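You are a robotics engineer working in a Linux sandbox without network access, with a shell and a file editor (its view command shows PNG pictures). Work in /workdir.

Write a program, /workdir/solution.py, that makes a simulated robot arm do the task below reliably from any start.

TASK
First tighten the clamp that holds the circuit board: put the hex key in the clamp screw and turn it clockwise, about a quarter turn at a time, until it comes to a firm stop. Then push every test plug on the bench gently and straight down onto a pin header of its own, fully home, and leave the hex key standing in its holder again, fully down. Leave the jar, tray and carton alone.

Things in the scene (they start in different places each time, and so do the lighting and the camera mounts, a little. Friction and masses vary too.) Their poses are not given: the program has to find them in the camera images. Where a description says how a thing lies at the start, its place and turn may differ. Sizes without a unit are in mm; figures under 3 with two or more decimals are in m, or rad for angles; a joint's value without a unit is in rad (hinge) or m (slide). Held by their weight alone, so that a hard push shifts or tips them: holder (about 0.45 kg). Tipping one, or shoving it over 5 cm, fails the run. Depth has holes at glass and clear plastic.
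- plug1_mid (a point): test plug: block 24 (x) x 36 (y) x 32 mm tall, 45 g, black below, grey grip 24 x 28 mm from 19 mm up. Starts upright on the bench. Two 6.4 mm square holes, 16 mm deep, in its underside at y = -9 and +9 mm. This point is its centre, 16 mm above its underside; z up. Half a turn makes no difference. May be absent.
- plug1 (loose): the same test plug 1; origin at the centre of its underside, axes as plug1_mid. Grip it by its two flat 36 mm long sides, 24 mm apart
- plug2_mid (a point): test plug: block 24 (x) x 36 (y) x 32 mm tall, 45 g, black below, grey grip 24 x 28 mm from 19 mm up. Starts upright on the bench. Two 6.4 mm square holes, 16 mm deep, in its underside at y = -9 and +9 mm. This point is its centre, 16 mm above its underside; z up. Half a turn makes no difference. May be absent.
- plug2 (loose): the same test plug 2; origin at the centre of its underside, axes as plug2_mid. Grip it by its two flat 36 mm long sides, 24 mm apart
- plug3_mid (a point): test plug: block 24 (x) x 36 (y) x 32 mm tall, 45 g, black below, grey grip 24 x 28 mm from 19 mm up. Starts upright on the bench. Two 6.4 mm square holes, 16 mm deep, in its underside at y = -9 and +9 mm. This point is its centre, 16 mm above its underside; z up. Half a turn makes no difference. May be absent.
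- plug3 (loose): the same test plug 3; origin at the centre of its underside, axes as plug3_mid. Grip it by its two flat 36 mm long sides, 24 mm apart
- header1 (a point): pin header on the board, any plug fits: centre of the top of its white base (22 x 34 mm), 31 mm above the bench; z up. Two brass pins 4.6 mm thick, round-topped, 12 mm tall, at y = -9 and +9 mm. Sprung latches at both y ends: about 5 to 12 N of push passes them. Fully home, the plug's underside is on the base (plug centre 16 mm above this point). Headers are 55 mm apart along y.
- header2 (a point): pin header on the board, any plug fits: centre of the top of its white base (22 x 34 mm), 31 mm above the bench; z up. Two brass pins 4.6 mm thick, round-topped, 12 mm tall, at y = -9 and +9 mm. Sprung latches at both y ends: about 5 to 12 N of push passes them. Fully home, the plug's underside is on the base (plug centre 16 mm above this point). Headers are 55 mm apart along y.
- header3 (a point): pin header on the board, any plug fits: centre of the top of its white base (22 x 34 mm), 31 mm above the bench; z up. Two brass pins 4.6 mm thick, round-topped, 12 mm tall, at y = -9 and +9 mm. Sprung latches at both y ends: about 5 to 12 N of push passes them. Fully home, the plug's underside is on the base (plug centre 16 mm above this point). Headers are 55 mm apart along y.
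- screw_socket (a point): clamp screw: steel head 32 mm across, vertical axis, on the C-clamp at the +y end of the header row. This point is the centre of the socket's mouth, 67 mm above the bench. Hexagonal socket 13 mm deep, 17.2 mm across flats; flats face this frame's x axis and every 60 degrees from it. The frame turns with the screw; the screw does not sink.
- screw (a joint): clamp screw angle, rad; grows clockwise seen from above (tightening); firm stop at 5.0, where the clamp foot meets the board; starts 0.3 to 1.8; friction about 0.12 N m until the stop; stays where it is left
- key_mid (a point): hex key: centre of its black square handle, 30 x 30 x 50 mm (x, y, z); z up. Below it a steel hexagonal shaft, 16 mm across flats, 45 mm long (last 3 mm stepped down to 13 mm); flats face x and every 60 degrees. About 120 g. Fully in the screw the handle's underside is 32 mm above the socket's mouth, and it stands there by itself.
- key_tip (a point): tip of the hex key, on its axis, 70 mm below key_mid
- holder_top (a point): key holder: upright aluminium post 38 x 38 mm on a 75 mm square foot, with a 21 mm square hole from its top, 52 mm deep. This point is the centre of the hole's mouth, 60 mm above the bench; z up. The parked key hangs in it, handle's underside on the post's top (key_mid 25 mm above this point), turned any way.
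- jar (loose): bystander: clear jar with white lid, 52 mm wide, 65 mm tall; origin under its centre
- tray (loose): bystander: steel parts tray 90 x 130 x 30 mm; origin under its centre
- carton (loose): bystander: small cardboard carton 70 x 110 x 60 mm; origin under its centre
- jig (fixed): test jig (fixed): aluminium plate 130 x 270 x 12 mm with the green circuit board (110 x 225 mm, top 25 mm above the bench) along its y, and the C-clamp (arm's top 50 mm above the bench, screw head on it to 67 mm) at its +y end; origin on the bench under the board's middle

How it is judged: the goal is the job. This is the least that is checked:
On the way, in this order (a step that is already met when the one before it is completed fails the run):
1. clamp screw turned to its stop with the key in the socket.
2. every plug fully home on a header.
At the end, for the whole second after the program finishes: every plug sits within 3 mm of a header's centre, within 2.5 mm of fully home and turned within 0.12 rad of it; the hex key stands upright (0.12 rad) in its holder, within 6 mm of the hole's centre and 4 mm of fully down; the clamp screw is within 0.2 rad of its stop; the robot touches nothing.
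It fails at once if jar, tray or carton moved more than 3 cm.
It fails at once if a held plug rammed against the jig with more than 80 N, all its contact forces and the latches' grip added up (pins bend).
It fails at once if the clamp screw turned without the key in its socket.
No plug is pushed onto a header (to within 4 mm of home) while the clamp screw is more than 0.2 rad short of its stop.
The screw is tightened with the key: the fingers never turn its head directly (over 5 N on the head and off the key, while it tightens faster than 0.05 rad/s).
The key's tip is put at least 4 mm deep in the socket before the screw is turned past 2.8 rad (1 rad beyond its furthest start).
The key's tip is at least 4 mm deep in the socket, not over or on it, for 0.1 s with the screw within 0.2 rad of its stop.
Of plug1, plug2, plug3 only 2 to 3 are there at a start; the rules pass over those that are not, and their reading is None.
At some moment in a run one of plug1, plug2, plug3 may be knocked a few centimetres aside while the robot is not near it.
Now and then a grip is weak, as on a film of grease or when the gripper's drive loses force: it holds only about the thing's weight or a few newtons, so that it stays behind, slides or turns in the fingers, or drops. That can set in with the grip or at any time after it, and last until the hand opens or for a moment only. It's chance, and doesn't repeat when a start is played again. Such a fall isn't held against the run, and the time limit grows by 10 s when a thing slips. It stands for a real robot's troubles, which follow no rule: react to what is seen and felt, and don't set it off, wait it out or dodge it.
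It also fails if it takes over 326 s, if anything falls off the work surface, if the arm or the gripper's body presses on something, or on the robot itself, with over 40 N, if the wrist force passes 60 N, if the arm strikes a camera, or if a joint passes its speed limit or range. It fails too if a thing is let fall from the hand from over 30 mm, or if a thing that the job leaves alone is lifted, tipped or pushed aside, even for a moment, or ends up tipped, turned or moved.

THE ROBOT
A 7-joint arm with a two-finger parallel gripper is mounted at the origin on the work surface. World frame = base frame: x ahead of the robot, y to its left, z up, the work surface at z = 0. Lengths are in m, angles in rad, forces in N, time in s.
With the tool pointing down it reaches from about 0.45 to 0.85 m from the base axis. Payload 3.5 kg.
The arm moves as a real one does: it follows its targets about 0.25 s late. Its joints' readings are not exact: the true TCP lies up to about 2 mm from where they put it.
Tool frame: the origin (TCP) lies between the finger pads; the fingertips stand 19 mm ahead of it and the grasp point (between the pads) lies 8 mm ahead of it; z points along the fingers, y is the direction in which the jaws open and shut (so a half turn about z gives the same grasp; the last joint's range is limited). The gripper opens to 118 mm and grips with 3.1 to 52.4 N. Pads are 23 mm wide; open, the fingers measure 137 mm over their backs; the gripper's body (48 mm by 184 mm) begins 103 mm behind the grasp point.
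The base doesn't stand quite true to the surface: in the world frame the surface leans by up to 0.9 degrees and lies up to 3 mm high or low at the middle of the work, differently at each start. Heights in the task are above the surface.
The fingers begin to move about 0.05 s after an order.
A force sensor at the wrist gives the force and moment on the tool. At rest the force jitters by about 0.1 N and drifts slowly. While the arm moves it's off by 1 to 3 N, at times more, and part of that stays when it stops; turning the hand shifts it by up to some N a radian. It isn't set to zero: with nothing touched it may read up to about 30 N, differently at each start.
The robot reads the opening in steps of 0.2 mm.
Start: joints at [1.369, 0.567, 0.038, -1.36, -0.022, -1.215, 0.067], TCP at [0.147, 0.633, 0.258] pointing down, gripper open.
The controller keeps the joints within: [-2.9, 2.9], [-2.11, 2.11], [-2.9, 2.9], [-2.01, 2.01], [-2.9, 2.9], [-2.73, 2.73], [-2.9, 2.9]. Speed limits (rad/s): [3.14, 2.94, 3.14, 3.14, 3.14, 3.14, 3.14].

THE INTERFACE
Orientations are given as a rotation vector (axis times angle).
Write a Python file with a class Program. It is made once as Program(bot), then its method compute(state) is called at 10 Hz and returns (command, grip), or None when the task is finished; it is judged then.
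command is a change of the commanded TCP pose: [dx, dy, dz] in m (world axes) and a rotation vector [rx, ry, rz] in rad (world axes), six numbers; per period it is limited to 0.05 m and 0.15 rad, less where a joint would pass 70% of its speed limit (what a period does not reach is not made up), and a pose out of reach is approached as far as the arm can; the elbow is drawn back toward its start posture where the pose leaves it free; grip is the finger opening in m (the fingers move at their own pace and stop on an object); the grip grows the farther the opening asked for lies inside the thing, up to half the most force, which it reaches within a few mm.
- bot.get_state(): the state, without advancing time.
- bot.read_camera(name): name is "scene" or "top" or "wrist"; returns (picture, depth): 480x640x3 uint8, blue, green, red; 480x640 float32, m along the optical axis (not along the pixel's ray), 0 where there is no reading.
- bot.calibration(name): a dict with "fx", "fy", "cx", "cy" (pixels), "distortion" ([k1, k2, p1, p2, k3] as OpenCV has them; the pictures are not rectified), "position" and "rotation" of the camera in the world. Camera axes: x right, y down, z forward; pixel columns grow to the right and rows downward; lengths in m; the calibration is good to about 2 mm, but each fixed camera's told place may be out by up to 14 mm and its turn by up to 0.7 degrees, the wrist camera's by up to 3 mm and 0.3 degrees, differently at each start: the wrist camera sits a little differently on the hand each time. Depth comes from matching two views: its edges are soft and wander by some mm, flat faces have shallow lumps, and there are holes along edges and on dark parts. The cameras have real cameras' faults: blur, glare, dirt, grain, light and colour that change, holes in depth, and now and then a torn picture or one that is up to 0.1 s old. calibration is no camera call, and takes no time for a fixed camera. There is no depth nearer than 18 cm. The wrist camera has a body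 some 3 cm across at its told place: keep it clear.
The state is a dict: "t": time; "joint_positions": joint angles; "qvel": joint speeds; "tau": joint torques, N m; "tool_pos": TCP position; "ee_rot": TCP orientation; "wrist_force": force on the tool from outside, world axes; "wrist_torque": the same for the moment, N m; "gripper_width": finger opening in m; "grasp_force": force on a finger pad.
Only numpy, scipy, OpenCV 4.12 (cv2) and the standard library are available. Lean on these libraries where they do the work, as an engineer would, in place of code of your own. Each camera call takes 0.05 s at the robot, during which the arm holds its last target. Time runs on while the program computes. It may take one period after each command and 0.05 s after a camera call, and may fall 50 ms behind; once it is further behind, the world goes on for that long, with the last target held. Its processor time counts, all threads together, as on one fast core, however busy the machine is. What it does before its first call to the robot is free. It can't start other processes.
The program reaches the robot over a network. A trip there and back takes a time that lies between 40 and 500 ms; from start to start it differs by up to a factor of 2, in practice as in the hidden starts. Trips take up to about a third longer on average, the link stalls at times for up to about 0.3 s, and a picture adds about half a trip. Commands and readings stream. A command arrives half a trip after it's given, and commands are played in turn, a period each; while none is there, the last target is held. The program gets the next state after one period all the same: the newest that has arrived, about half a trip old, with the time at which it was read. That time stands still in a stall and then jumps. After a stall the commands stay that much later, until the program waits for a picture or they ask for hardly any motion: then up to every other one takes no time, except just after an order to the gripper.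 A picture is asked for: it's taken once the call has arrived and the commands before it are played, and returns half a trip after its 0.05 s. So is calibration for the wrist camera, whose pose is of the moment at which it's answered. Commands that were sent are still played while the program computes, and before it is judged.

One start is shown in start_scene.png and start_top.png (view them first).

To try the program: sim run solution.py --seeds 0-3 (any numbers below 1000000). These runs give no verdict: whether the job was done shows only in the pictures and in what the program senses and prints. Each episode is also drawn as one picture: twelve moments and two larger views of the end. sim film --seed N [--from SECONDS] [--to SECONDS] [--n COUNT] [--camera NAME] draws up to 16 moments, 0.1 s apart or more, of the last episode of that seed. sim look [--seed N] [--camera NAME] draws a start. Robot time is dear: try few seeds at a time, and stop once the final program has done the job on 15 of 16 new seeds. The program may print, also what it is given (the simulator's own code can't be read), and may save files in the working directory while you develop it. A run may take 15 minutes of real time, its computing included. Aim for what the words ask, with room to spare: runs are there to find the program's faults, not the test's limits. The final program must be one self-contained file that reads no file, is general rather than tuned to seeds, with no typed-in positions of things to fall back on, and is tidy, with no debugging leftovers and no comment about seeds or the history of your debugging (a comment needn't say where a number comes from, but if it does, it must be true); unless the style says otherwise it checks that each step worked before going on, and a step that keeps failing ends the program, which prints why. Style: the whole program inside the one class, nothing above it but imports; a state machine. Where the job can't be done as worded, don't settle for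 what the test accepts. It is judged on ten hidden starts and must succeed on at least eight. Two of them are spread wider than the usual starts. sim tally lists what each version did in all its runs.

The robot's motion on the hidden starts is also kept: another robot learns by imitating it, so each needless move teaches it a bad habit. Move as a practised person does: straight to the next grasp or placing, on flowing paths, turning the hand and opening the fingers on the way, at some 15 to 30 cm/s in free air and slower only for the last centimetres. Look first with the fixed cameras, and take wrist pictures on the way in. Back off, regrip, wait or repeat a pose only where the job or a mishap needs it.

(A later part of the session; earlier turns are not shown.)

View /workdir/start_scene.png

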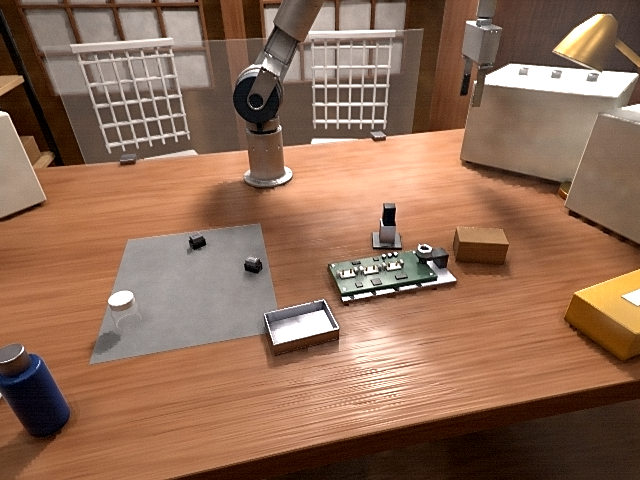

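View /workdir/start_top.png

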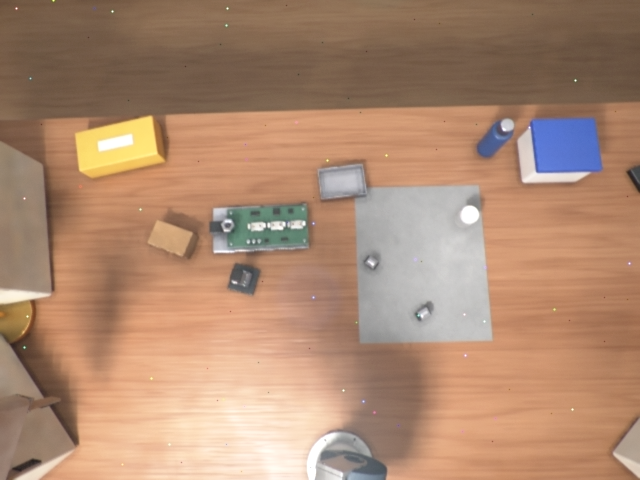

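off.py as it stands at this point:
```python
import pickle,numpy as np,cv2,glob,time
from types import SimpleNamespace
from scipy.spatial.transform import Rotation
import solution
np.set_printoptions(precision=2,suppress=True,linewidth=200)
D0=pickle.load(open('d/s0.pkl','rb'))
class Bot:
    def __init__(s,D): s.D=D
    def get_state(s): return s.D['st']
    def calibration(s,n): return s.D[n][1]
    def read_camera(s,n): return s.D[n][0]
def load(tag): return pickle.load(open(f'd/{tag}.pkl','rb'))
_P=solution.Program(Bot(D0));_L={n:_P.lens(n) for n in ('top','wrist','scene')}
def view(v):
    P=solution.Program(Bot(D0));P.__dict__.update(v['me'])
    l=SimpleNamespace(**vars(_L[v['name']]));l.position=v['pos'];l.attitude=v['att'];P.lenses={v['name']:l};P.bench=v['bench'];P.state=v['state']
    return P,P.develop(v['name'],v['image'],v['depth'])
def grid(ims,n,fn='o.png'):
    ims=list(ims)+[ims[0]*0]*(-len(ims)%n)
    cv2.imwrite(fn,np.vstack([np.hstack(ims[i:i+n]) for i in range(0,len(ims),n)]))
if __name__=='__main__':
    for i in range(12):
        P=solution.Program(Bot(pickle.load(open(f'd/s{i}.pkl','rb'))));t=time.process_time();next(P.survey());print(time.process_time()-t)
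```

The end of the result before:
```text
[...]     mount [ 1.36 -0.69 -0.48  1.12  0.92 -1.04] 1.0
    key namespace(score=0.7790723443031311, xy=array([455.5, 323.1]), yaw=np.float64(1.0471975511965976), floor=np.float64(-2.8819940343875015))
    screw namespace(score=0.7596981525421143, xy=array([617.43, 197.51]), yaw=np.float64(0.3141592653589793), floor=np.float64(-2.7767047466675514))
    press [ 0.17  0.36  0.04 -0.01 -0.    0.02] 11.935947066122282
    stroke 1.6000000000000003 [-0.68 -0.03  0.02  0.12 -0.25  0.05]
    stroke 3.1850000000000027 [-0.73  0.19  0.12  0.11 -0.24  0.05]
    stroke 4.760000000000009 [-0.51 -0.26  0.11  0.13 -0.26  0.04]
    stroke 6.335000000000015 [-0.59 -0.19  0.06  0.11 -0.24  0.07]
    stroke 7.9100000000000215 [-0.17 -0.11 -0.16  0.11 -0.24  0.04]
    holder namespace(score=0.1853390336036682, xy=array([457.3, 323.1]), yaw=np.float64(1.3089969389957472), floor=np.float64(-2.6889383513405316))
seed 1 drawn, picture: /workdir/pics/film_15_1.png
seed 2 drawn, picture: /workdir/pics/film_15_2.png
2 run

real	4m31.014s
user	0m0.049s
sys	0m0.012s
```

```bash
cd /workdir; cat > tl.py <<'E'
from off import *
import sys,itertools
L,V,_=load(sys.argv[1])
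if len(sys.argv)==2:
    for k,g in itertools.groupby(L,lambda l:l[4]):
        g=list(g);print(f"{g[0][0]['t']:.1f} n={len(g)} {k}",g[-1][2]-g[-1][1][:3])
else:
    f0=None
    for st,pose,p,op,n in L:
        if float(sys.argv[2])<=st['t']<=float(sys.argv[3]):
            w=np.r_[st['wrist_force'],st['wrist_torque']]
            if f0 is None:f0=w
            x=Rotation.from_rotvec(st['ee_rot']).as_matrix()[:,0]
            print(f"{st['t']:.1f}",pose[:4],p-pose[:3],f"{np.arctan2(x[1],x[0])-pose[3]:.3f}",w-f0,f"{st['gripper_width']*1e3:.1f} {st['grasp_force']:.1f} qv {np.abs(st['qvel']).max():.3f}",n[-22:])
E
python3 tl.py a_0 | head -60; python3 -c "
from off import *
L,V,_=load('a_0');print([v['where'] for v in V]);I=[v['image'] for v in V];grid([I[i] for i in (2,3,4,5,6,-9,-8,-7,-6,-5,-4,-3)],3)"
```

View /workdir/o.png

View /workdir/pics/film_15_2.png

```text
0.8 n=1 survey [0. 0. 0.]
0.9 n=18 fetch_key/glide [-53.68  83.79  25.84]
2.7 n=6 fetch_key/look/settle [-0.61  2.53  2.03]
3.6 n=10 fetch_key/glide [-0.69  0.48 26.47]
4.5 n=4 fetch_key/close/settle [0.04 0.46 2.48]
5.0 n=5 fetch_key/close [ 0.43 -0.39  0.04]
5.5 n=9 fetch_key/glide [ -0.32  -0.   -35.56]
6.4 n=11 seat_key/glide [-28.51  93.34   5.55]
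7.5 n=17 seat_key/look/settle [ 0.11  0.19 -0.27]
9.4 n=7 seat_key/glide [-13.74  -4.55   6.94]
10.1 n=5 seat_key/look/settle [-0.5  -0.07  0.72]
10.9 n=3 seat_key/press/settle [0.22 0.19 0.02]
11.2 n=22 seat_key/press [0.37 0.2  2.  ]
13.4 n=3 seat_key/press/settle [0.59 0.2  1.63]
13.7 n=11 seat_key/glide [-1.03 -0.59 -1.94]
14.8 n=20 seat_key/settle [0.88 0.51 0.58]
16.8 n=4 seat_key/press/settle [-0.2   0.11  0.09]
17.2 n=35 seat_key/press [0.16 0.22 0.65]
20.7 n=3 seat_key/press/settle [0.17 0.22 0.07]
21.0 n=20 turn_screw [ 0.18 -0.1  -1.19]
23.0 n=20 turn_screw/settle [ 0.73  0.34 -1.34]
25.0 n=4 turn_screw/open [-0.42  0.1  -3.16]
25.4 n=20 turn_screw/look/settle [0.14 0.21 0.03]
27.7 n=16 turn_screw/glide [0.2  0.24 0.01]
29.3 n=20 turn_screw/look/settle [0.09 0.15 0.02]
31.5 n=3 turn_screw/close/settle [ 0.13  0.2  -0.01]
31.8 n=5 turn_screw/close [0.23 0.22 0.02]
32.3 n=26 turn_screw [0.85 0.01 0.23]
34.9 n=20 turn_screw/settle [1.15 1.11 0.06]
36.9 n=4 turn_screw/open [ 2.61  2.62 -0.8 ]
37.3 n=17 turn_screw/look/settle [0.17 0.19 0.04]
39.3 n=16 turn_screw/glide [ 0.19  0.2  -0.  ]
40.9 n=20 turn_screw/look/settle [0.08 0.18 0.02]
43.2 n=3 turn_screw/close/settle [0.15 0.22 0.01]
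43.5 n=5 turn_screw/close [0.22 0.2  0.04]
44.0 n=45 turn_screw [0.49 0.42 0.19]
48.5 n=20 turn_screw/settle [0.87 1.01 0.04]
50.5 n=3 turn_screw/open [0.89 0.99 0.04]
50.8 n=15 turn_screw/look/settle [0.18 0.22 0.04]
52.6 n=16 turn_screw/glide [0.26 0.29 0.04]
54.2 n=20 turn_screw/look/settle [0.07 0.13 0.02]
56.5 n=20 turn_screw/close/settle [0.47 0.31 0.03]
58.5 n=5 turn_screw/close [0.67 0.21 0.05]
59.0 n=45 turn_screw [0.4  0.34 0.22]
63.5 n=20 turn_screw/settle [0.92 1.4  0.05]
65.5 n=3 turn_screw/open [0.89 1.4  0.03]
65.8 n=16 turn_screw/look/settle [0.15 0.22 0.04]
67.7 n=16 turn_screw/glide [ 0.26  0.22 -0.02]
69.3 n=20 turn_screw/look/settle [0.06 0.17 0.01]
71.5 n=3 turn_screw/close/settle [0.1  0.23 0.01]
71.8 n=5 turn_screw/close [0.24 0.18 0.06]
72.3 n=45 turn_screw [0.19 0.6  0.17]
76.8 n=20 turn_screw/settle [0.62 1.35 0.07]
78.8 n=4 turn_screw/open [0.62 1.36 0.05]
79.2 n=14 turn_screw/look/settle [0.15 0.23 0.05]
81.0 n=16 turn_screw/glide [0.26 0.27 0.02]
82.6 n=20 turn_screw/look/settle [0.06 0.18 0.02]
84.9 n=3 turn_screw/close/settle [0.11 0.21 0.  ]
85.2 n=5 turn_screw/close [0.24 0.06 0.02]
85.7 n=20 turn_screw/settle [0.35 0.19 0.05]
['survey', 'survey/calibrate_mount', 'fetch_key/look', 'seat_key/look', 'seat_key/look', 'turn_screw/look', 'turn_screw/look', 'turn_screw/look', 'turn_screw/look', 'turn_screw/look', 'turn_screw/look', 'turn_screw/look', 'turn_screw/look', 'turn_screw/look', 'turn_screw/look', 'park_key/look', 'fetch_plug/look', 'seat_plug/look', 'seat_plug/look', 'seat_plug/look', 'fetch_plug/look', 'seat_plug/look', 'seat_plug/look', 'seat_plug/look']
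```

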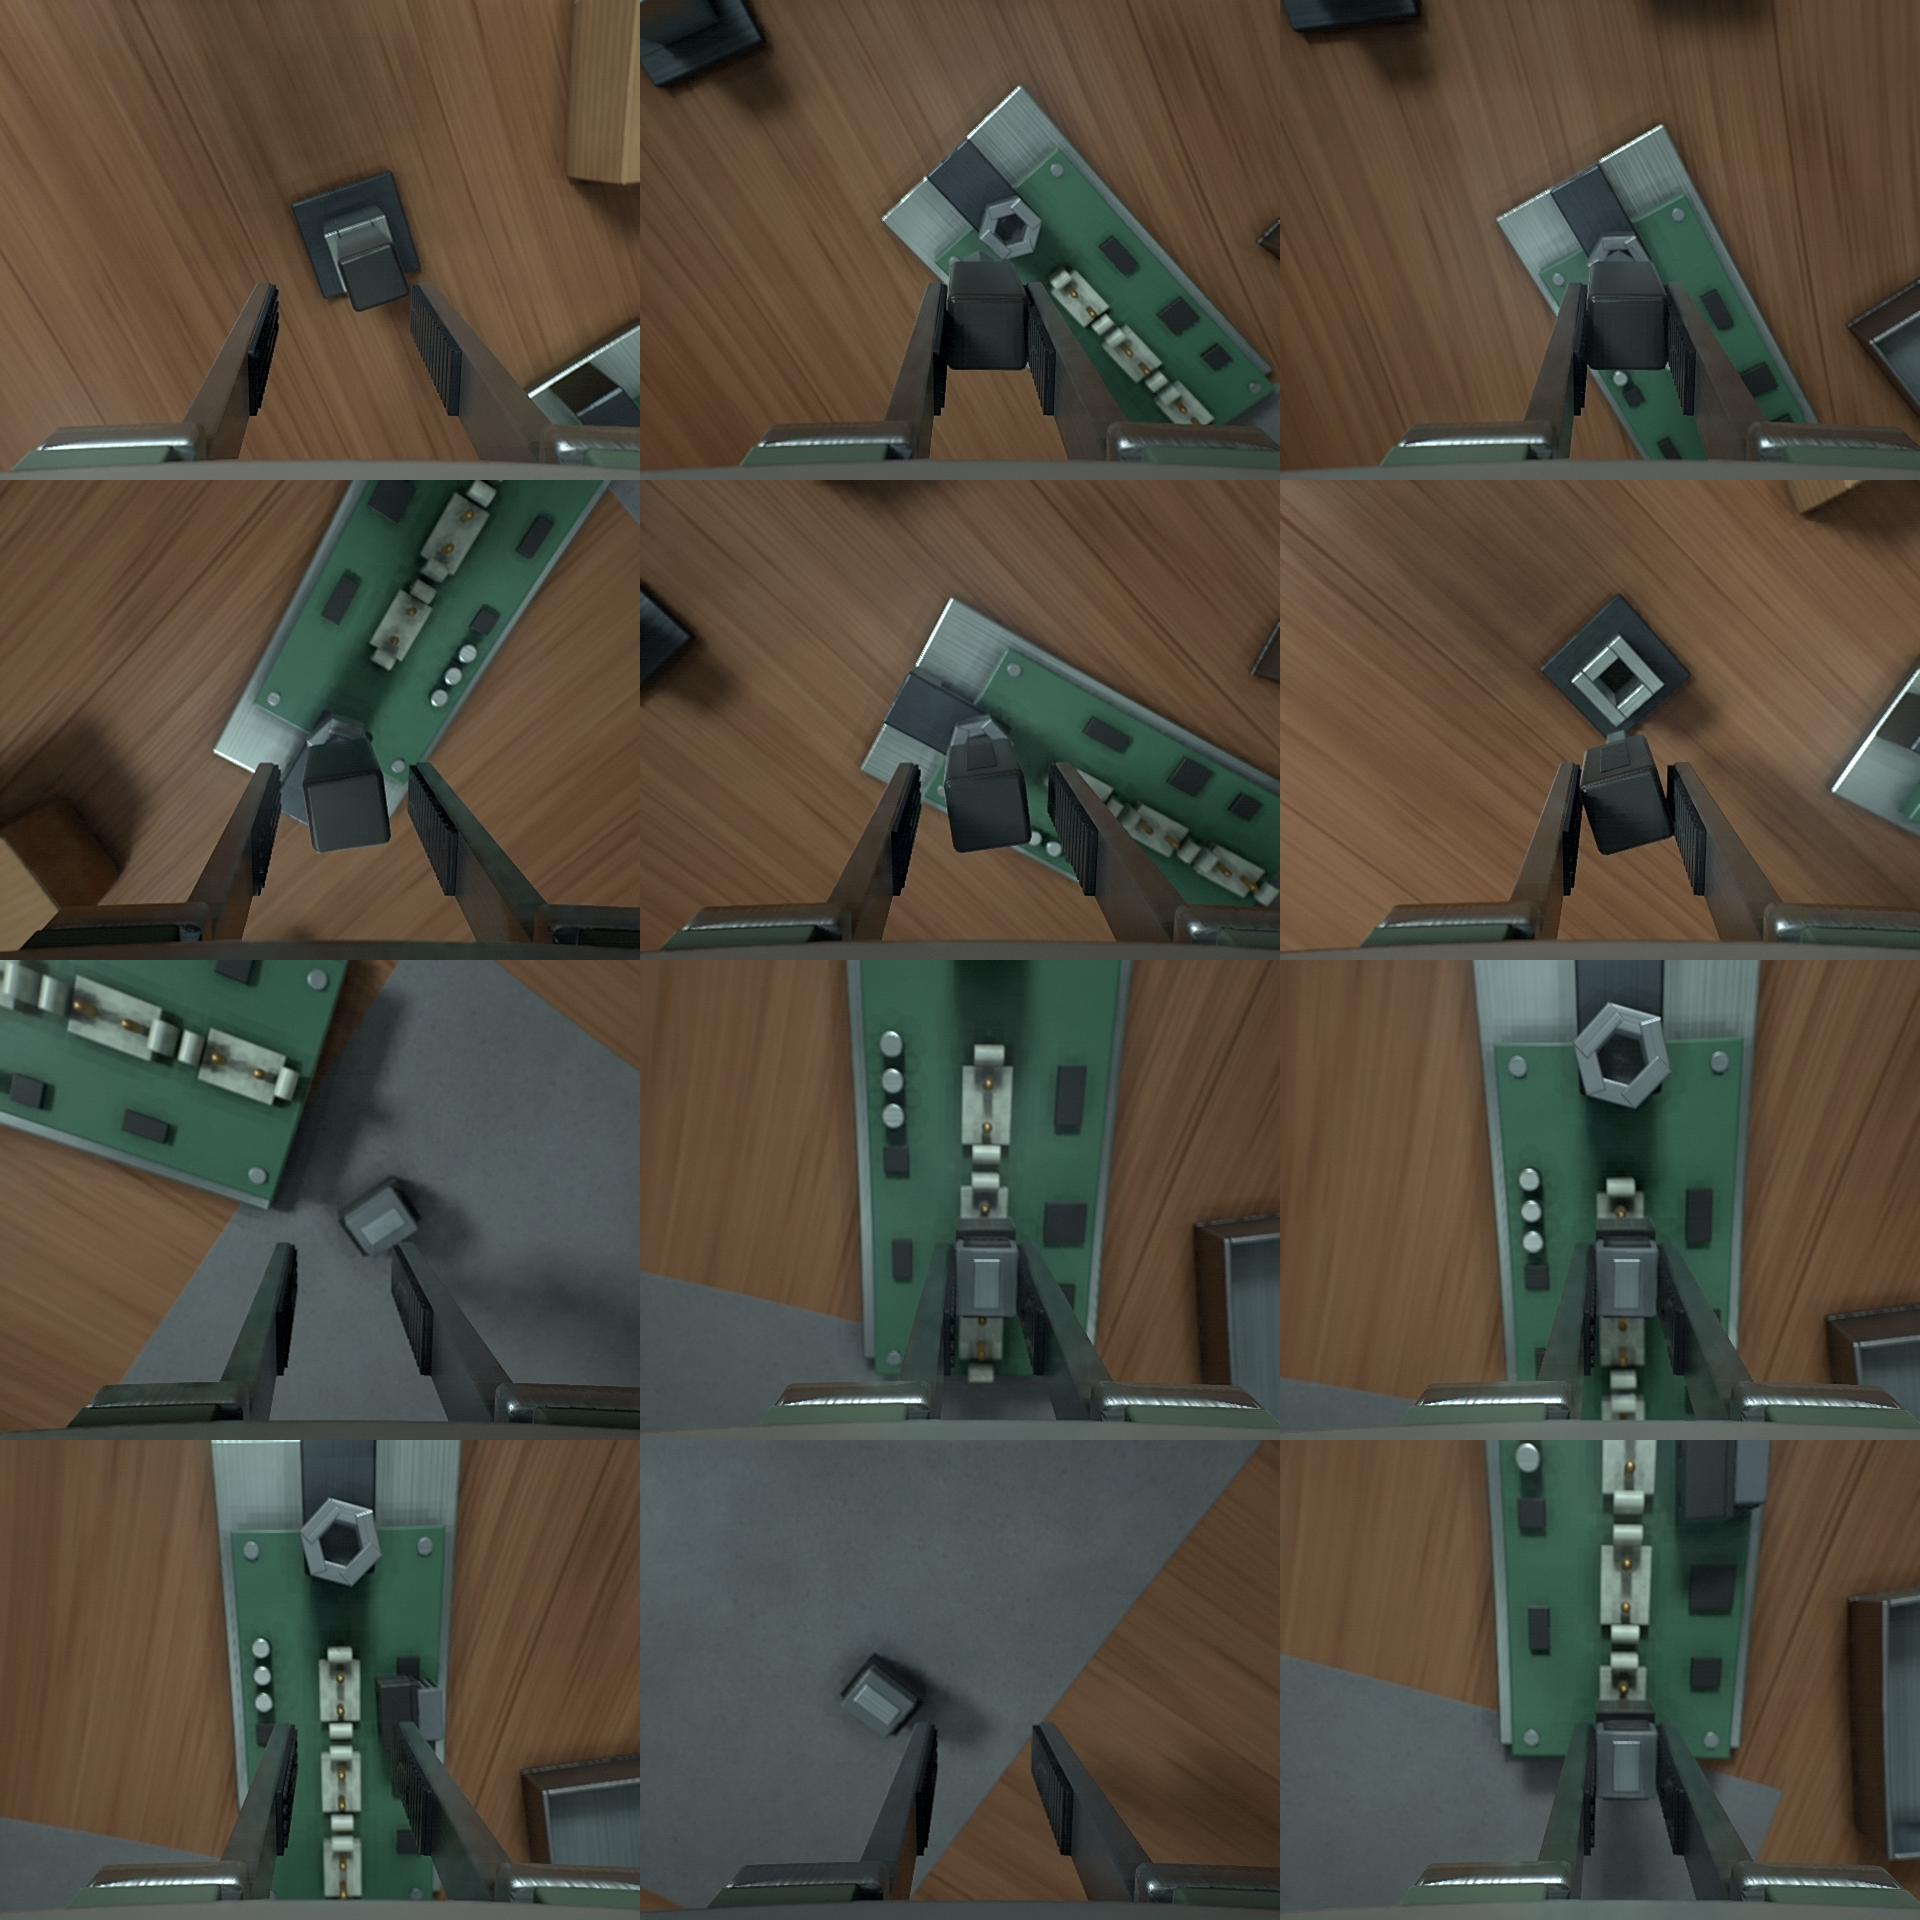

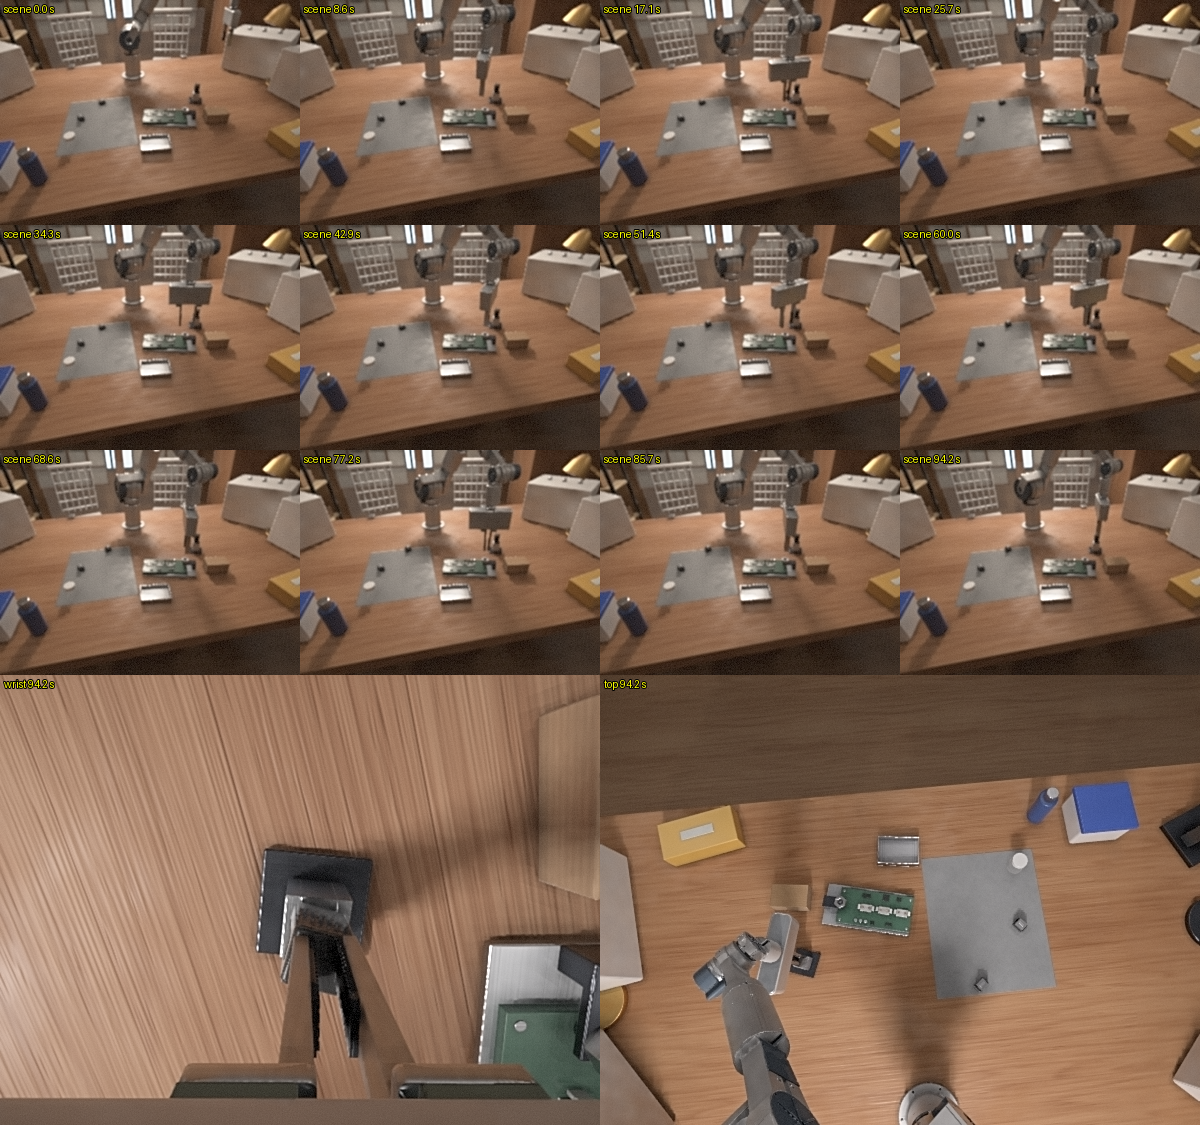

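```bash
cd /workdir; python3 tl.py a_0 10.8 32.5 | awk 'NR%2' | cut -c1-150; echo; python3 tl.py a_0 43 53 | awk 'NR%4==0'| cut -c1-150;python3 tl.py a_0 | tail -42
```

```text
10.9 [593.46 148.73 160.63   1.33] [0.18 0.2  0.1 ] 0.000 [0. 0. 0. 0. 0. 0.] 29.8 26.2 qv 0.003 seat_key/press/settle
11.1 [593.46 148.73 160.63   1.33] [0.22 0.19 0.02] 0.000 [-0.04  0.05 -0.03 -0.01  0.01  0.01] 29.8 26.2 qv 0.001 seat_key/press/settle
11.3 [593.46 148.73 159.63   1.33] [0.29 0.24 1.02] 0.001 [-0.11 -0.   -0.14 -0.01  0.01  0.01] 29.8 26.2 qv 0.002 seat_key/press
11.5 [593.46 148.73 158.63   1.33] [0.31 0.26 1.93] 0.001 [ 0.03 -0.23 -0.19 -0.01  0.01 -0.  ] 29.8 26.2 qv 0.002 seat_key/press
11.7 [593.46 148.73 158.04   1.33] [0.18 0.21 2.  ] 0.001 [-0.16 -0.34 -0.23 -0.01  0.01  0.01] 29.8 26.2 qv 0.005 seat_key/press
11.9 [593.46 148.73 157.34   1.33] [0.06 0.05 2.  ] 0.002 [-0.44  0.23  0.08  0.02  0.02 -0.  ] 29.8 26.2 qv 0.015 seat_key/press
12.1 [593.46 148.73 156.91   1.33] [ 0.48 -1.02  2.  ] -0.001 [-0.15 -0.13 -0.45  0.    0.01  0.  ] 29.8 26.2 qv 0.032 seat_key/press
12.3 [593.46 148.73 156.41   1.33] [ 1.1  -0.04  2.  ] -0.001 [-0.2  -0.05  0.04  0.01  0.01  0.  ] 29.8 26.2 qv 0.011 seat_key/press
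12.5 [593.46 148.73 156.02   1.33] [1.39 0.51 2.  ] -0.000 [-0.57 -0.09  0.5  -0.01  0.03  0.01] 29.8 26.2 qv 0.005 seat_key/press
12.7 [593.46 148.73 155.45   1.33] [1.3  0.51 2.  ] -0.000 [-0.51 -0.3   0.66  0.01  0.01  0.01] 29.8 26.2 qv 0.019 seat_key/press
12.9 [593.46 148.73 154.45   1.33] [0.5  0.3  1.99] -0.000 [-0.15 -0.03  0.01 -0.    0.01  0.01] 29.8 26.2 qv 0.006 seat_key/press
13.1 [593.46 148.73 153.85   1.33] [0.31 0.27 2.  ] -0.000 [-0.33  0.15  1.16  0.01  0.01  0.01] 29.8 26.2 qv 0.007 seat_key/press
13.3 [593.46 148.73 153.47   1.33] [0.37 0.2  2.  ] -0.000 [-1.08  0.16  6.9   0.07  0.32  0.01] 29.8 26.2 qv 0.007 seat_key/press
13.5 [593.46 148.73 153.47   1.33] [0.53 0.21 1.72] -0.000 [-1.72  0.19 10.57  0.11  0.44  0.01] 29.8 26.2 qv 0.005 seat_key/press/settle
13.7 [593.46 148.73 154.81   1.33] [0.63 0.26 0.29] -0.000 [-2.14  0.15 12.45  0.13  0.58  0.02] 29.8 26.2 qv 0.003 seat_key/glide
13.9 [593.46 148.73 157.58   1.33] [ 0.62  0.21 -2.61] -0.000 [-2.17  0.16 13.24  0.13  0.61  0.01] 29.8 26.2 qv 0.001 seat_key/glide
14.1 [593.46 148.73 157.63   1.29] [ 0.59  0.22 -2.65] 0.040 [-2.08  0.21 13.03  0.14  0.57  0.02] 29.8 26.2 qv 0.001 seat_key/glide
14.3 [593.46 148.73 157.63   1.09] [ 0.6   0.21 -2.63] 0.240 [-1.89  0.34 12.9   0.14  0.53  0.01] 29.8 26.2 qv 0.001 seat_key/glide
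14.5 [593.46 148.73 157.63   0.87] [ 0.12  0.11 -2.42] 0.429 [ 2.2   1.28  5.98  0.26 -0.73  0.01] 29.8 26.2 qv 0.313 seat_key/glide
14.7 [593.46 148.73 157.63   0.8 ] [-1.03 -0.59 -1.94] 0.362 [ 0.1   0.23  7.05 -0.02 -0.02  0.  ] 29.8 26.2 qv 0.805 seat_key/glide
14.9 [593.46 148.73 157.63   0.8 ] [-1.06 -0.99 -1.96] 0.177 [-0.16 -1.08  8.68 -0.07  0.03 -0.01] 29.8 26.2 qv 0.764 seat_key/settle
15.1 [593.46 148.73 157.63   0.8 ] [-1.   -1.08 -1.92] 0.049 [-0.56 -1.38  8.57 -0.13 -0.01 -0.03] 29.8 26.2 qv 0.313 seat_key/settle
15.3 [593.46 148.73 157.63   0.8 ] [-1.02 -1.06 -1.92] 0.013 [-0.67 -0.29  7.45 -0.12 -0.   -0.02] 29.8 26.2 qv 0.097 seat_key/settle
15.5 [593.46 148.73 157.63   0.8 ] [-1.02 -1.02 -1.92] 0.001 [-0.28 -0.49  7.84 -0.11 -0.01 -0.01] 29.8 26.2 qv 0.037 seat_key/settle
15.7 [593.46 148.73 157.63   0.8 ] [-0.84 -0.34 -2.16] -0.001 [-1.91 -2.5  10.63 -0.6   0.39 -0.01] 29.8 26.2 qv 0.034 seat_key/settle
15.9 [593.46 148.73 157.63   0.8 ] [-0.4   0.34 -2.84] -0.001 [ 0.91 -2.35  0.12 -0.58 -0.54 -0.02] 29.8 26.2 qv 0.060 seat_key/settle
16.1 [593.46 148.73 157.63   0.8 ] [-0.09  0.4  -2.85] 0.000 [ 1.03 -2.95 -0.81 -0.57 -0.65 -0.01] 29.8 26.2 qv 0.047 seat_key/settle
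16.3 [593.46 148.73 157.63   0.8 ] [-0.33  1.1  -0.79] 0.000 [-0.78  0.17 -0.07  0.02  0.05 -0.03] 29.8 26.2 qv 0.035 seat_key/settle
16.5 [593.46 148.73 157.63   0.8 ] [0.55 0.64 0.23] -0.000 [-1.1  -0.58 -0.32  0.01  0.03 -0.03] 29.8 26.2 qv 0.026 seat_key/settle
16.7 [593.46 148.73 157.63   0.8 ] [0.88 0.51 0.58] -0.000 [-0.91 -0.23 -0.1   0.01  0.02 -0.04] 29.8 26.2 qv 0.025 seat_key/settle
16.9 [593.46 148.73 157.63   0.8 ] [0.03 0.19 0.13] -0.000 [-0.85 -0.39 -0.22  0.02  0.04 -0.04] 29.8 26.2 qv 0.024 seat_key/press/settle
17.1 [593.46 148.73 157.63   0.8 ] [-0.2   0.11  0.09] -0.000 [-0.99 -0.36 -0.03  0.01  0.03 -0.03] 29.8 26.2 qv 0.021 seat_key/press/settle
17.3 [593.46 148.73 156.63   0.8 ] [-0.37  0.08  1.02] -0.000 [-0.88 -0.24 -0.17  0.02  0.02 -0.03] 29.8 26.2 qv 0.020 seat_key/press
17.5 [593.46 148.73 155.64   0.8 ] [-0.47  0.04  2.  ] -0.000 [-0.84 -0.29 -0.28  0.02  0.02 -0.04] 29.8 26.2 qv 0.018 seat_key/press
17.7 [593.46 148.73 155.07   0.8 ] [-0.16  0.12  2.  ] -0.000 [-0.77  0.04 -0.36  0.02  0.03 -0.03] 29.8 26.2 qv 0.017 seat_key/press
17.9 [593.46 148.73 154.39   0.8 ] [0.07 0.16 2.  ] -0.000 [-0.74 -0.04 -0.07  0.02  0.04 -0.02] 29.8 26.2 qv 0.015 seat_key/press
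18.1 [593.46 148.73 153.85   0.8 ] [0.16 0.23 2.  ] -0.000 [-0.71 -0.34  0.02  0.02  0.05 -0.02] 29.8 26.2 qv 0.014 seat_key/press
18.3 [593.46 148.73 153.23   0.8 ] [0.23 0.22 2.  ] -0.000 [-0.73 -0.45 -0.07  0.01  0.03 -0.03] 29.8 26.2 qv 0.013 seat_key/press
18.5 [593.46 148.73 152.74   0.8 ] [0.26 0.21 2.  ] -0.000 [-1.09 -0.48  0.13 -0.01  0.03 -0.02] 29.8 26.2 qv 0.012 seat_key/press
18.7 [593.46 148.73 152.24   0.8 ] [0.27 0.2  2.  ] -0.000 [-0.7  -0.65  0.06 -0.03  0.04 -0.03] 29.8 26.2 qv 0.011 seat_key/press
18.9 [593.46 148.73 151.81   0.8 ] [0.31 0.21 2.  ] -0.000 [-0.77 -0.88 -0.06 -0.05  0.04 -0.04] 29.8 26.2 qv 0.010 seat_key/press
19.1 [593.46 148.73 151.4    0.8 ] [0.33 0.21 2.  ] -0.000 [-0.95 -1.03 -0.08 -0.07  0.05 -0.05] 29.8 26.2 qv 0.011 seat_key/press
19.3 [593.46 148.73 151.03   0.8 ] [0.32 0.21 2.  ] -0.000 [-0.63 -1.09  0.05 -0.09  0.06 -0.03] 29.8 26.2 qv 0.009 seat_key/press
19.5 [593.46 148.73 150.19   0.8 ] [0.22 0.25 1.73] -0.000 [-0.73 -0.74  0.03 -0.07  0.04 -0.03] 29.8 26.2 qv 0.009 seat_key/press
19.7 [593.46 148.73 149.28   0.8 ] [0.19 0.24 2.  ] -0.000 [-1.02 -0.92  0.17 -0.05  0.03 -0.02] 29.8 26.2 qv 0.008 seat_key/press
19.9 [593.46 148.73 148.59   0.8 ] [0.18 0.22 2.  ] -0.000 [-0.81 -0.76 -0.07 -0.03  0.02 -0.03] 29.8 26.2 qv 0.010 seat_key/press
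20.1 [593.46 148.73 147.73   0.8 ] [0.16 0.2  2.  ] -0.000 [-0.99 -0.52 -0.36 -0.03  0.02 -0.03] 29.8 26.2 qv 0.009 seat_key/press
20.3 [593.46 148.73 147.13   0.8 ] [0.16 0.22 1.81] -0.000 [-0.87 -0.56 -0.3  -0.02  0.02 -0.03] 29.8 26.2 qv 0.009 seat_key/press
20.5 [593.46 148.73 147.13   0.8 ] [0.15 0.22 1.  ] -0.000 [-0.52 -0.42 -0.13 -0.    0.01 -0.04] 29.8 26.2 qv 0.009 seat_key/press
20.7 [593.46 148.73 147.13   0.8 ] [0.17 0.2  0.3 ] -0.000 [-0.56 -0.68  0.08 -0.01  0.01 -0.03] 29.8 26.2 qv 0.005 seat_key/press/settle
20.9 [593.46 148.73 147.13   0.8 ] [0.17 0.22 0.07] -0.000 [-0.87 -0.84  0.03 -0.01 -0.   -0.03] 29.8 26.2 qv 0.005 seat_key/press/settle
21.1 [593.46 148.73 147.13   0.64] [ 0.13  0.19 -0.04] 0.160 [-0.72 -0.76  0.1  -0.01 -0.   -0.03] 29.8 26.2 qv 0.005 turn_screw
21.3 [593.46 148.73 147.13   0.48] [ 0.15  0.17 -0.12] 0.313 [-0.41 -0.71  0.07 -0.08 -0.03 -0.02] 29.8 26.2 qv 0.185 turn_screw
21.5 [593.46 148.73 147.13   0.32] [-0.14 -0.71 -1.33] 0.384 [ 2.73  3.44 10.56  1.07 -1.04  0.01] 29.8 26.2 qv 0.549 turn_screw
21.7 [593.46 148.73 147.13   0.16] [ 0.06 -0.43 -1.29] 0.394 [-1.07  3.   12.9   0.94 -0.    0.08] 29.8 26.2 qv 0.664 turn_screw
21.9 [593.46 148.73 147.13   0.  ] [ 0.09 -0.35 -1.29] 0.397 [-3.31  2.39 13.81  0.98  0.37  0.08] 29.8 26.2 qv 0.692 turn_screw
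22.1 [593.46 148.73 147.13  -0.16] [ 0.09 -0.31 -1.27] 0.397 [-2.03  4.19 14.13  1.08  0.39  0.08] 29.8 26.2 qv 0.703 turn_screw
22.3 [593.46 148.73 147.13  -0.32] [ 0.11 -0.21 -1.24] 0.397 [-2.03  3.66 14.53  1.17  0.41  0.09] 29.8 26.2 qv 0.711 turn_screw
22.5 [593.46 148.73 147.13  -0.48] [ 0.12 -0.19 -1.24] 0.404 [-3.63  3.78 15.71  1.24  0.42  0.09] 29.8 26.2 qv 0.716 turn_screw
22.7 [593.46 148.73 147.13  -0.64] [ 0.16 -0.15 -1.22] 0.397 [-3.26  3.92 15.76  1.33  0.4   0.12] 29.8 26.2 qv 0.723 turn_screw
22.9 [593.46 148.73 147.13  -0.8 ] [ 0.18 -0.1  -1.19] 0.397 [-2.4   5.29 16.07  1.41  0.4   0.12] 29.8 26.2 qv 0.728 turn_screw
23.1 [593.46 148.73 147.13  -0.8 ] [ 0.25 -0.08 -1.16] 0.237 [-3.71  5.76 15.06  1.48  0.38  0.13] 29.8 26.2 qv 0.733 turn_screw/settle
23.3 [593.46 148.73 147.13  -0.8 ] [ 0.28 -0.08 -1.16] 0.087 [-3.28  6.22 18.12  1.64  0.41  0.14] 29.8 26.2 qv 0.537 turn_screw/settle
23.5 [593.46 148.73 147.13  -0.8 ] [ 0.31 -0.03 -1.14] 0.020 [-3.29  6.07 17.29  1.63  0.4   0.13] 29.8 26.2 qv 0.198 turn_screw/settle
23.7 [593.46 148.73 147.13  -0.8 ] [ 0.74  0.21 -1.32] 0.004 [-7.69  2.8  28.79  0.66  1.72  0.15] 29.8 26.2 qv 0.087 turn_screw/settle
23.9 [593.46 148.73 147.13  -0.8 ] [ 0.88  0.27 -1.27] 0.001 [-7.47  1.86 23.51  0.4   1.61  0.15] 29.8 26.2 qv 0.087 turn_screw/settle
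24.1 [593.46 148.73 147.13  -0.8 ] [ 0.76  0.36 -1.29] 0.001 [-3.95  1.96 20.15  0.49  0.55  0.14] 29.8 26.2 qv 0.083 turn_screw/settle
24.3 [593.46 148.73 147.13  -0.8 ] [ 0.78  0.32 -1.27] 0.000 [-3.77  2.12 19.99  0.49  0.54  0.14] 29.8 26.2 qv 0.077 turn_screw/settle
24.5 [593.46 148.73 147.13  -0.8 ] [ 0.77  0.33 -1.27] 0.000 [-3.67  2.13 19.93  0.48  0.53  0.15] 29.8 26.2 qv 0.072 turn_screw/settle
24.7 [593.46 148.73 147.13  -0.8 ] [ 0.73  0.34 -1.32] 0.000 [-3.8   2.09 19.98  0.47  0.53  0.14] 29.8 26.2 qv 0.067 turn_screw/settle
24.9 [593.46 148.73 147.13  -0.8 ] [ 0.73  0.34 -1.34] 0.000 [-3.79  1.95 19.85  0.45  0.54  0.15] 29.8 26.2 qv 0.062 turn_screw/settle
25.1 [593.46 148.73 147.13  -0.8 ] [ 0.76  0.34 -1.31] 0.000 [-3.8   1.92 19.86  0.44  0.55  0.15] 29.8 26.2 qv 0.059 turn_screw/open
25.3 [593.46 148.73 147.13  -0.8 ] [-0.42  0.1  -3.16] -0.001 [-2.02  0.52  1.02  0.1   0.01  0.03] 44.3 0.0 qv 0.060 turn_screw/open
25.5 [593.46 148.73 147.13  -0.8 ] [-0.26  0.07 -2.05] -0.000 [-1.82  0.97  0.4   0.11  0.01  0.03] 53.8 0.0 qv 0.052 turn_screw/look/settle
25.7 [593.46 148.73 147.13  -0.8 ] [ 0.1   0.14 -0.38] -0.000 [-1.62  0.71  0.82  0.11  0.01  0.03] 54.0 0.0 qv 0.048 turn_screw/look/settle
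25.9 [593.46 148.73 147.13  -0.8 ] [ 0.15  0.19 -0.11] -0.000 [-1.84  0.9   0.82  0.11  0.01  0.04] 54.0 0.0 qv 0.043 turn_screw/look/settle
26.1 [593.46 148.73 147.13  -0.8 ] [ 0.15  0.18 -0.01] -0.000 [-1.84  0.75  0.88  0.11  0.01  0.04] 54.0 0.0 qv 0.040 turn_screw/look/settle
26.3 [593.46 148.73 147.13  -0.8 ] [ 0.13  0.17 -0.01] -0.000 [-1.84  0.73  0.78  0.11  0.02  0.04] 54.0 0.0 qv 0.038 turn_screw/look/settle
26.5 [593.46 148.73 147.13  -0.8 ] [0.15 0.23 0.01] -0.000 [-1.95  0.84  0.84  0.11  0.01  0.03] 54.0 0.0 qv 0.035 turn_screw/look/settle
26.7 [593.46 148.73 147.13  -0.8 ] [0.16 0.16 0.02] -0.000 [-1.99  0.7   0.84  0.1   0.02  0.03] 54.0 0.0 qv 0.033 turn_screw/look/settle
26.9 [593.46 148.73 147.13  -0.8 ] [0.13 0.21 0.02] -0.000 [-1.82  0.86  0.92  0.11  0.02  0.03] 54.0 0.0 qv 0.030 turn_screw/look/settle
27.1 [593.46 148.73 147.13  -0.8 ] [0.15 0.22 0.02] -0.000 [-1.9   0.68  0.87  0.1   0.01  0.03] 54.0 0.0 qv 0.029 turn_screw/look/settle
27.3 [593.46 148.73 147.13  -0.8 ] [0.14 0.21 0.03] -0.000 [-1.83  0.66  0.74  0.11  0.02  0.03] 54.0 0.0 qv 0.026 turn_screw/look/settle
27.8 [593.46 148.73 147.13  -0.68] [0.17 0.22 0.05] -0.120 [-1.94  0.73  0.85  0.1   0.    0.03] 54.0 0.0 qv 0.011 turn_screw/glide
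28.0 [593.46 148.73 147.13  -0.44] [ 0.15  0.12 -0.01] -0.357 [-1.99  0.64  0.89  0.11  0.01  0.03] 54.0 0.0 qv 0.121 turn_screw/glide
28.2 [593.46 148.73 147.13  -0.2 ] [ 0.08  0.19 -0.11] -0.520 [-2.11  1.28  0.76  0.1   0.02  0.02] 54.0 0.0 qv 0.576 turn_screw/glide
28.4 [593.46 148.73 147.13   0.04] [ 0.03  0.24 -0.13] -0.568 [-2.17 -0.25  0.89  0.09  0.02 -0.  ] 54.0 0.0 qv 0.915 turn_screw/glide
28.6 [593.46 148.73 147.13   0.28] [ 0.04  0.2  -0.08] -0.580 [-1.78 -0.48  1.55  0.08  0.03 -0.02] 54.0 0.0 qv 1.008 turn_screw/glide
28.8 [593.46 148.73 147.13   0.52] [ 0.07  0.2  -0.04] -0.582 [-1.08  0.08  2.18  0.08  0.04 -0.03] 54.0 0.0 qv 1.037 turn_screw/glide
29.0 [593.46 148.73 147.13   0.73] [ 0.09  0.17 -0.01] -0.546 [-1.34  0.39  1.2   0.05  0.03 -0.04] 54.0 0.0 qv 1.053 turn_screw/glide
29.2 [593.46 148.73 147.13   0.77] [0.2  0.24 0.01] -0.353 [-1.99 -0.24  1.03  0.04  0.04 -0.04] 54.0 0.0 qv 1.063 turn_screw/glide
29.4 [593.46 148.73 147.13   0.77] [0.49 0.45 0.11] -0.143 [-1.09  0.85  1.26  0.03  0.04 -0.04] 54.0 0.0 qv 0.762 turn_screw/look/settle
29.6 [593.46 148.73 147.13   0.77] [0.56 0.39 0.14] -0.037 [-0.3  -0.28  0.69  0.03  0.03 -0.03] 54.0 0.0 qv 0.292 turn_screw/look/settle
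29.8 [593.46 148.73 147.13   0.77] [ 0.21 -0.95  0.08] -0.006 [-1.09 -0.4   0.88  0.02  0.02 -0.02] 54.0 0.0 qv 0.115 turn_screw/look/settle
30.0 [593.46 148.73 147.13   0.77] [-1.69 -1.42  0.19] -0.001 [-0.48  0.01  1.09  0.02  0.04 -0.03] 54.0 0.0 qv 0.092 turn_screw/look/settle
30.2 [593.46 148.73 147.13   0.77] [-0.16 -0.    1.6 ] 0.000 [-1.03 -0.27  0.97  0.01  0.03 -0.03] 54.0 0.0 qv 0.085 turn_screw/look/settle
30.4 [593.46 148.73 147.13   0.77] [-0.09  0.21  0.29] 0.000 [-0.68 -0.08  1.03  0.02  0.03 -0.03] 54.0 0.0 qv 0.077 turn_screw/look/settle
30.6 [593.46 148.73 147.13   0.77] [0.04 0.22 0.11] 0.000 [-0.68 -0.07  0.94  0.02  0.03 -0.03] 54.0 0.0 qv 0.071 turn_screw/look/settle
30.8 [593.46 148.73 147.13   0.77] [0.05 0.19 0.02] 0.000 [-0.87  0.04  0.94  0.02  0.03 -0.03] 54.0 0.0 qv 0.066 turn_screw/look/settle
31.0 [593.46 148.73 147.13   0.77] [0.07 0.17 0.02] -0.000 [-0.66  0.01  0.92  0.03  0.03 -0.04] 54.0 0.0 qv 0.062 turn_screw/look/settle
31.2 [593.46 148.73 147.13   0.77] [0.09 0.15 0.02] -0.000 [-0.72  0.01  0.94  0.01  0.02 -0.03] 54.0 0.0 qv 0.057 turn_screw/look/settle
31.6 [593.46 148.73 147.13   0.77] [0.13 0.19 0.  ] -0.000 [-0.75 -0.01  0.98  0.02  0.03 -0.03] 54.0 0.0 qv 0.023 urn_screw/close/settle
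31.8 [593.46 148.73 147.13   0.77] [0.16 0.29 0.06] 0.000 [-0.91  0.06  1.06  0.03  0.03 -0.04] 54.0 0.0 qv 0.017 turn_screw/close
32.0 [593.46 148.73 147.13   0.77] [0.17 0.15 0.01] -0.000 [-0.81 -0.1   1.03  0.03  0.03 -0.03] 54.0 0.0 qv 0.037 turn_screw/close
32.2 [593.46 148.73 147.13   0.77] [0.23 0.22 0.02] -0.000 [-0.88 -0.29  1.02  0.    0.03 -0.02] 32.2 24.0 qv 0.040 turn_screw/close
32.4 [593.46 148.73 147.13   0.61] [0.26 0.2  0.01] 0.160 [-1.02 -0.15  1.08 -0.02  0.04 -0.01] 32.2 24.0 qv 0.039 turn_screw

43.5 [593.46 148.73 147.13   0.76] [0.16 0.24 0.05] 0.000 [-0.    0.15 -0.1  -0.    0.01  0.01] 54.0 0.0 qv 0.019 turn_screw/close
44.0 [593.46 148.73 147.13   0.76] [0.22 0.2  0.04] -0.000 [ 0.37 -0.22 -0.12 -0.01 -0.03 -0.  ] 37.0 26.0 qv 0.041 turn_screw/close
44.4 [593.46 148.73 147.13   0.62] [0.28 0.27 0.04] 0.137 [ 0.05 -0.2  -0.23 -0.03  0.02  0.01] 37.0 26.0 qv 0.064 turn_screw
44.8 [593.46 148.73 147.13   0.48] [0.65 0.34 0.05] 0.168 [-0.55 -0.28  0.74 -0.05  0.2   0.01] 37.0 26.0 qv 0.274 turn_screw
45.1 [593.46 148.73 147.13   0.34] [0.57 0.33 0.05] 0.172 [-0.72 -0.18  2.08 -0.08  0.14  0.12] 37.0 26.1 qv 0.292 turn_screw
45.5 [593.46 148.73 147.13   0.2 ] [0.4  0.29 0.1 ] 0.171 [-0.   -0.51  1.8  -0.02 -0.01  0.11] 37.0 26.1 qv 0.299 turn_screw
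46.0 [593.46 148.73 147.13   0.06] [0.32 0.31 0.11] 0.171 [ 0.16  0.01  2.51  0.06 -0.08  0.12] 37.0 26.1 qv 0.302 turn_screw
46.3 [593.46 148.73 147.13  -0.08] [0.36 0.31 0.13] 0.174 [-0.2   0.36  1.98  0.08 -0.08  0.12] 37.0 26.2 qv 0.310 turn_screw
46.8 [593.46 148.73 147.13  -0.22] [0.39 0.33 0.14] 0.171 [-0.3  -0.6   2.68  0.1  -0.08  0.12] 37.0 26.1 qv 0.316 turn_screw
47.1 [593.46 148.73 147.13  -0.36] [0.42 0.38 0.15] 0.171 [-0.42  0.79  2.26  0.1  -0.09  0.13] 37.0 26.1 qv 0.321 turn_screw
47.5 [593.46 148.73 147.13  -0.5 ] [0.46 0.4  0.18] 0.171 [ 0.34  0.63  2.92  0.11 -0.13  0.14] 37.0 26.1 qv 0.325 turn_screw
47.9 [593.46 148.73 147.13  -0.64] [0.48 0.38 0.19] 0.174 [ 0.07  0.6   2.79  0.13 -0.14  0.16] 37.0 26.1 qv 0.328 turn_screw
48.4 [593.46 148.73 147.13  -0.78] [0.52 0.39 0.19] 0.171 [-0.67  0.7   2.18  0.13 -0.15  0.19] 37.0 26.2 qv 0.326 turn_screw
48.8 [593.46 148.73 147.13  -0.82] [0.51 0.42 0.2 ] 0.068 [ 0.13  0.94  2.68  0.12 -0.17  0.36] 37.0 26.3 qv 0.332 turn_screw/settle
49.1 [593.46 148.73 147.13  -0.82] [0.64 0.75 0.05] 0.001 [-1.95 -0.5  15.22 -0.23  0.24  0.24] 37.0 26.2 qv 0.062 turn_screw/settle
49.5 [593.46 148.73 147.13  -0.82] [1.25 0.98 0.03] -0.002 [-6.75 -2.04 14.25 -0.7   1.54  0.3 ] 37.0 26.3 qv 0.051 turn_screw/settle
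50.0 [593.46 148.73 147.13  -0.82] [0.97 1.03 0.03] -0.002 [-2.96 -1.46 11.44 -0.45  0.49  0.3 ] 37.0 26.3 qv 0.047 turn_screw/settle
50.4 [593.46 148.73 147.13  -0.82] [0.87 1.   0.04] -0.002 [-1.53 -1.12 10.19 -0.35  0.06  0.3 ] 37.0 26.3 qv 0.039 turn_screw/settle
50.7 [593.46 148.73 147.13  -0.82] [0.89 0.99 0.04] -0.002 [-1.48 -1.11 10.34 -0.35  0.06  0.3 ] 37.0 26.3 qv 0.035 turn_screw/open
51.1 [593.46 148.73 147.13  -0.82] [ 0.06  0.64 -0.19] -0.001 [-1.38  1.11 -0.02  0.07 -0.01  0.07] 54.0 0.0 qv 0.034 turn_screw/look/settle
51.5 [593.46 148.73 147.13  -0.82] [0.17 0.14 0.02] -0.001 [-1.09  1.01 -0.2   0.07 -0.01  0.06] 54.0 0.0 qv 0.026 turn_screw/look/settle
52.0 [593.46 148.73 147.13  -0.82] [0.17 0.21 0.05] -0.000 [-1.25  1.09 -0.13  0.09 -0.02  0.05] 54.0 0.0 qv 0.022 turn_screw/look/settle
52.6 [593.46 148.73 147.13  -0.78] [0.15 0.22 0.04] -0.040 [-1.14  1.06 -0.13  0.09 -0.01  0.07] 54.0 0.0 qv 0.015 turn_screw/glide
90.6 n=8 park_key/glide [ -8.55 -10.49   7.79]
91.5 n=3 park_key/press/settle [-1.18 -1.41  1.81]
91.8 n=21 park_key/press [0.44 0.53 0.64]
93.9 n=3 park_key/press/settle [0.23 0.31 0.14]
94.2 n=10 park_key/glide [ 0.14  0.19 17.71]
95.2 n=4 park_key/press/settle [0.07 0.13 2.19]
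95.6 n=6 park_key/press [0.17 0.23 2.  ]
96.2 n=3 park_key/press/settle [0.38 0.2  1.72]
96.5 n=4 park_key/open [0.48 0.26 0.57]
96.9 n=6 park_key/glide [ -2.88  -2.43 -41.16]
97.5 n=22 fetch_plug/glide [15.42 56.06 58.1 ]
99.7 n=7 fetch_plug/look/settle [ 0.43 -0.53  1.84]
100.7 n=14 fetch_plug/glide [-5.29 -0.34 21.35]
102.2 n=20 fetch_plug/close/settle [0.16 0.21 0.03]
104.2 n=5 fetch_plug/close [0.02 0.26 0.04]
104.7 n=6 fetch_plug/glide [ -0.07   0.16 -46.38]
105.3 n=21 seat_plug/glide [  3.14 -25.21   3.47]
107.3 n=20 seat_plug/look/settle [0.15 0.19 0.01]
109.6 n=10 seat_plug/glide [  6.2  -14.86   3.94]
110.6 n=20 seat_plug/look/settle [0.49 0.26 0.02]
112.9 n=3 seat_plug/press/settle [0.66 0.3  0.05]
113.2 n=150 seat_plug/press [ 1.29 -0.27  2.03]
128.2 n=20 seat_plug/press/settle [ 1.45 -0.27  2.04]
130.2 n=4 seat_plug/open [ 1.67 -0.21  1.37]
130.6 n=5 seat_plug/glide [  1.29  -0.03 -39.66]
131.1 n=6 seat_plug/look/settle [ 0.01 -0.18 -1.72]
132.0 n=22 fetch_plug/glide [33.17 40.79 54.29]
134.2 n=20 fetch_plug/look/settle [0.16 0.2  0.04]
136.6 n=13 fetch_plug/glide [ 2.29 -4.16 26.1 ]
137.9 n=20 fetch_plug/close/settle [0.51 0.01 0.01]
139.9 n=5 fetch_plug/close [ 0.72 -0.1   0.03]
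140.4 n=6 fetch_plug/glide [ -1.49   1.34 -49.44]
141.0 n=15 seat_plug/glide [-28.35 -94.96   5.24]
142.5 n=15 seat_plug/look/settle [0.18 0.24 0.03]
144.3 n=10 seat_plug/glide [  5.2  -15.37   4.28]
145.3 n=7 seat_plug/look/settle [ 0.71 -0.06  2.13]
146.3 n=3 seat_plug/press/settle [-0.69  0.17 -0.38]
146.6 n=150 seat_plug/press [ 0.92 -0.13  2.02]
161.6 n=20 seat_plug/press/settle [ 0.91 -0.14  2.02]
163.6 n=4 seat_plug/open [ 1.07 -0.08  1.71]
164.0 n=5 seat_plug/glide [  1.17   0.16 -39.79]
164.5 n=8 seat_plug/look/settle [-0.    1.13 -0.15]
```

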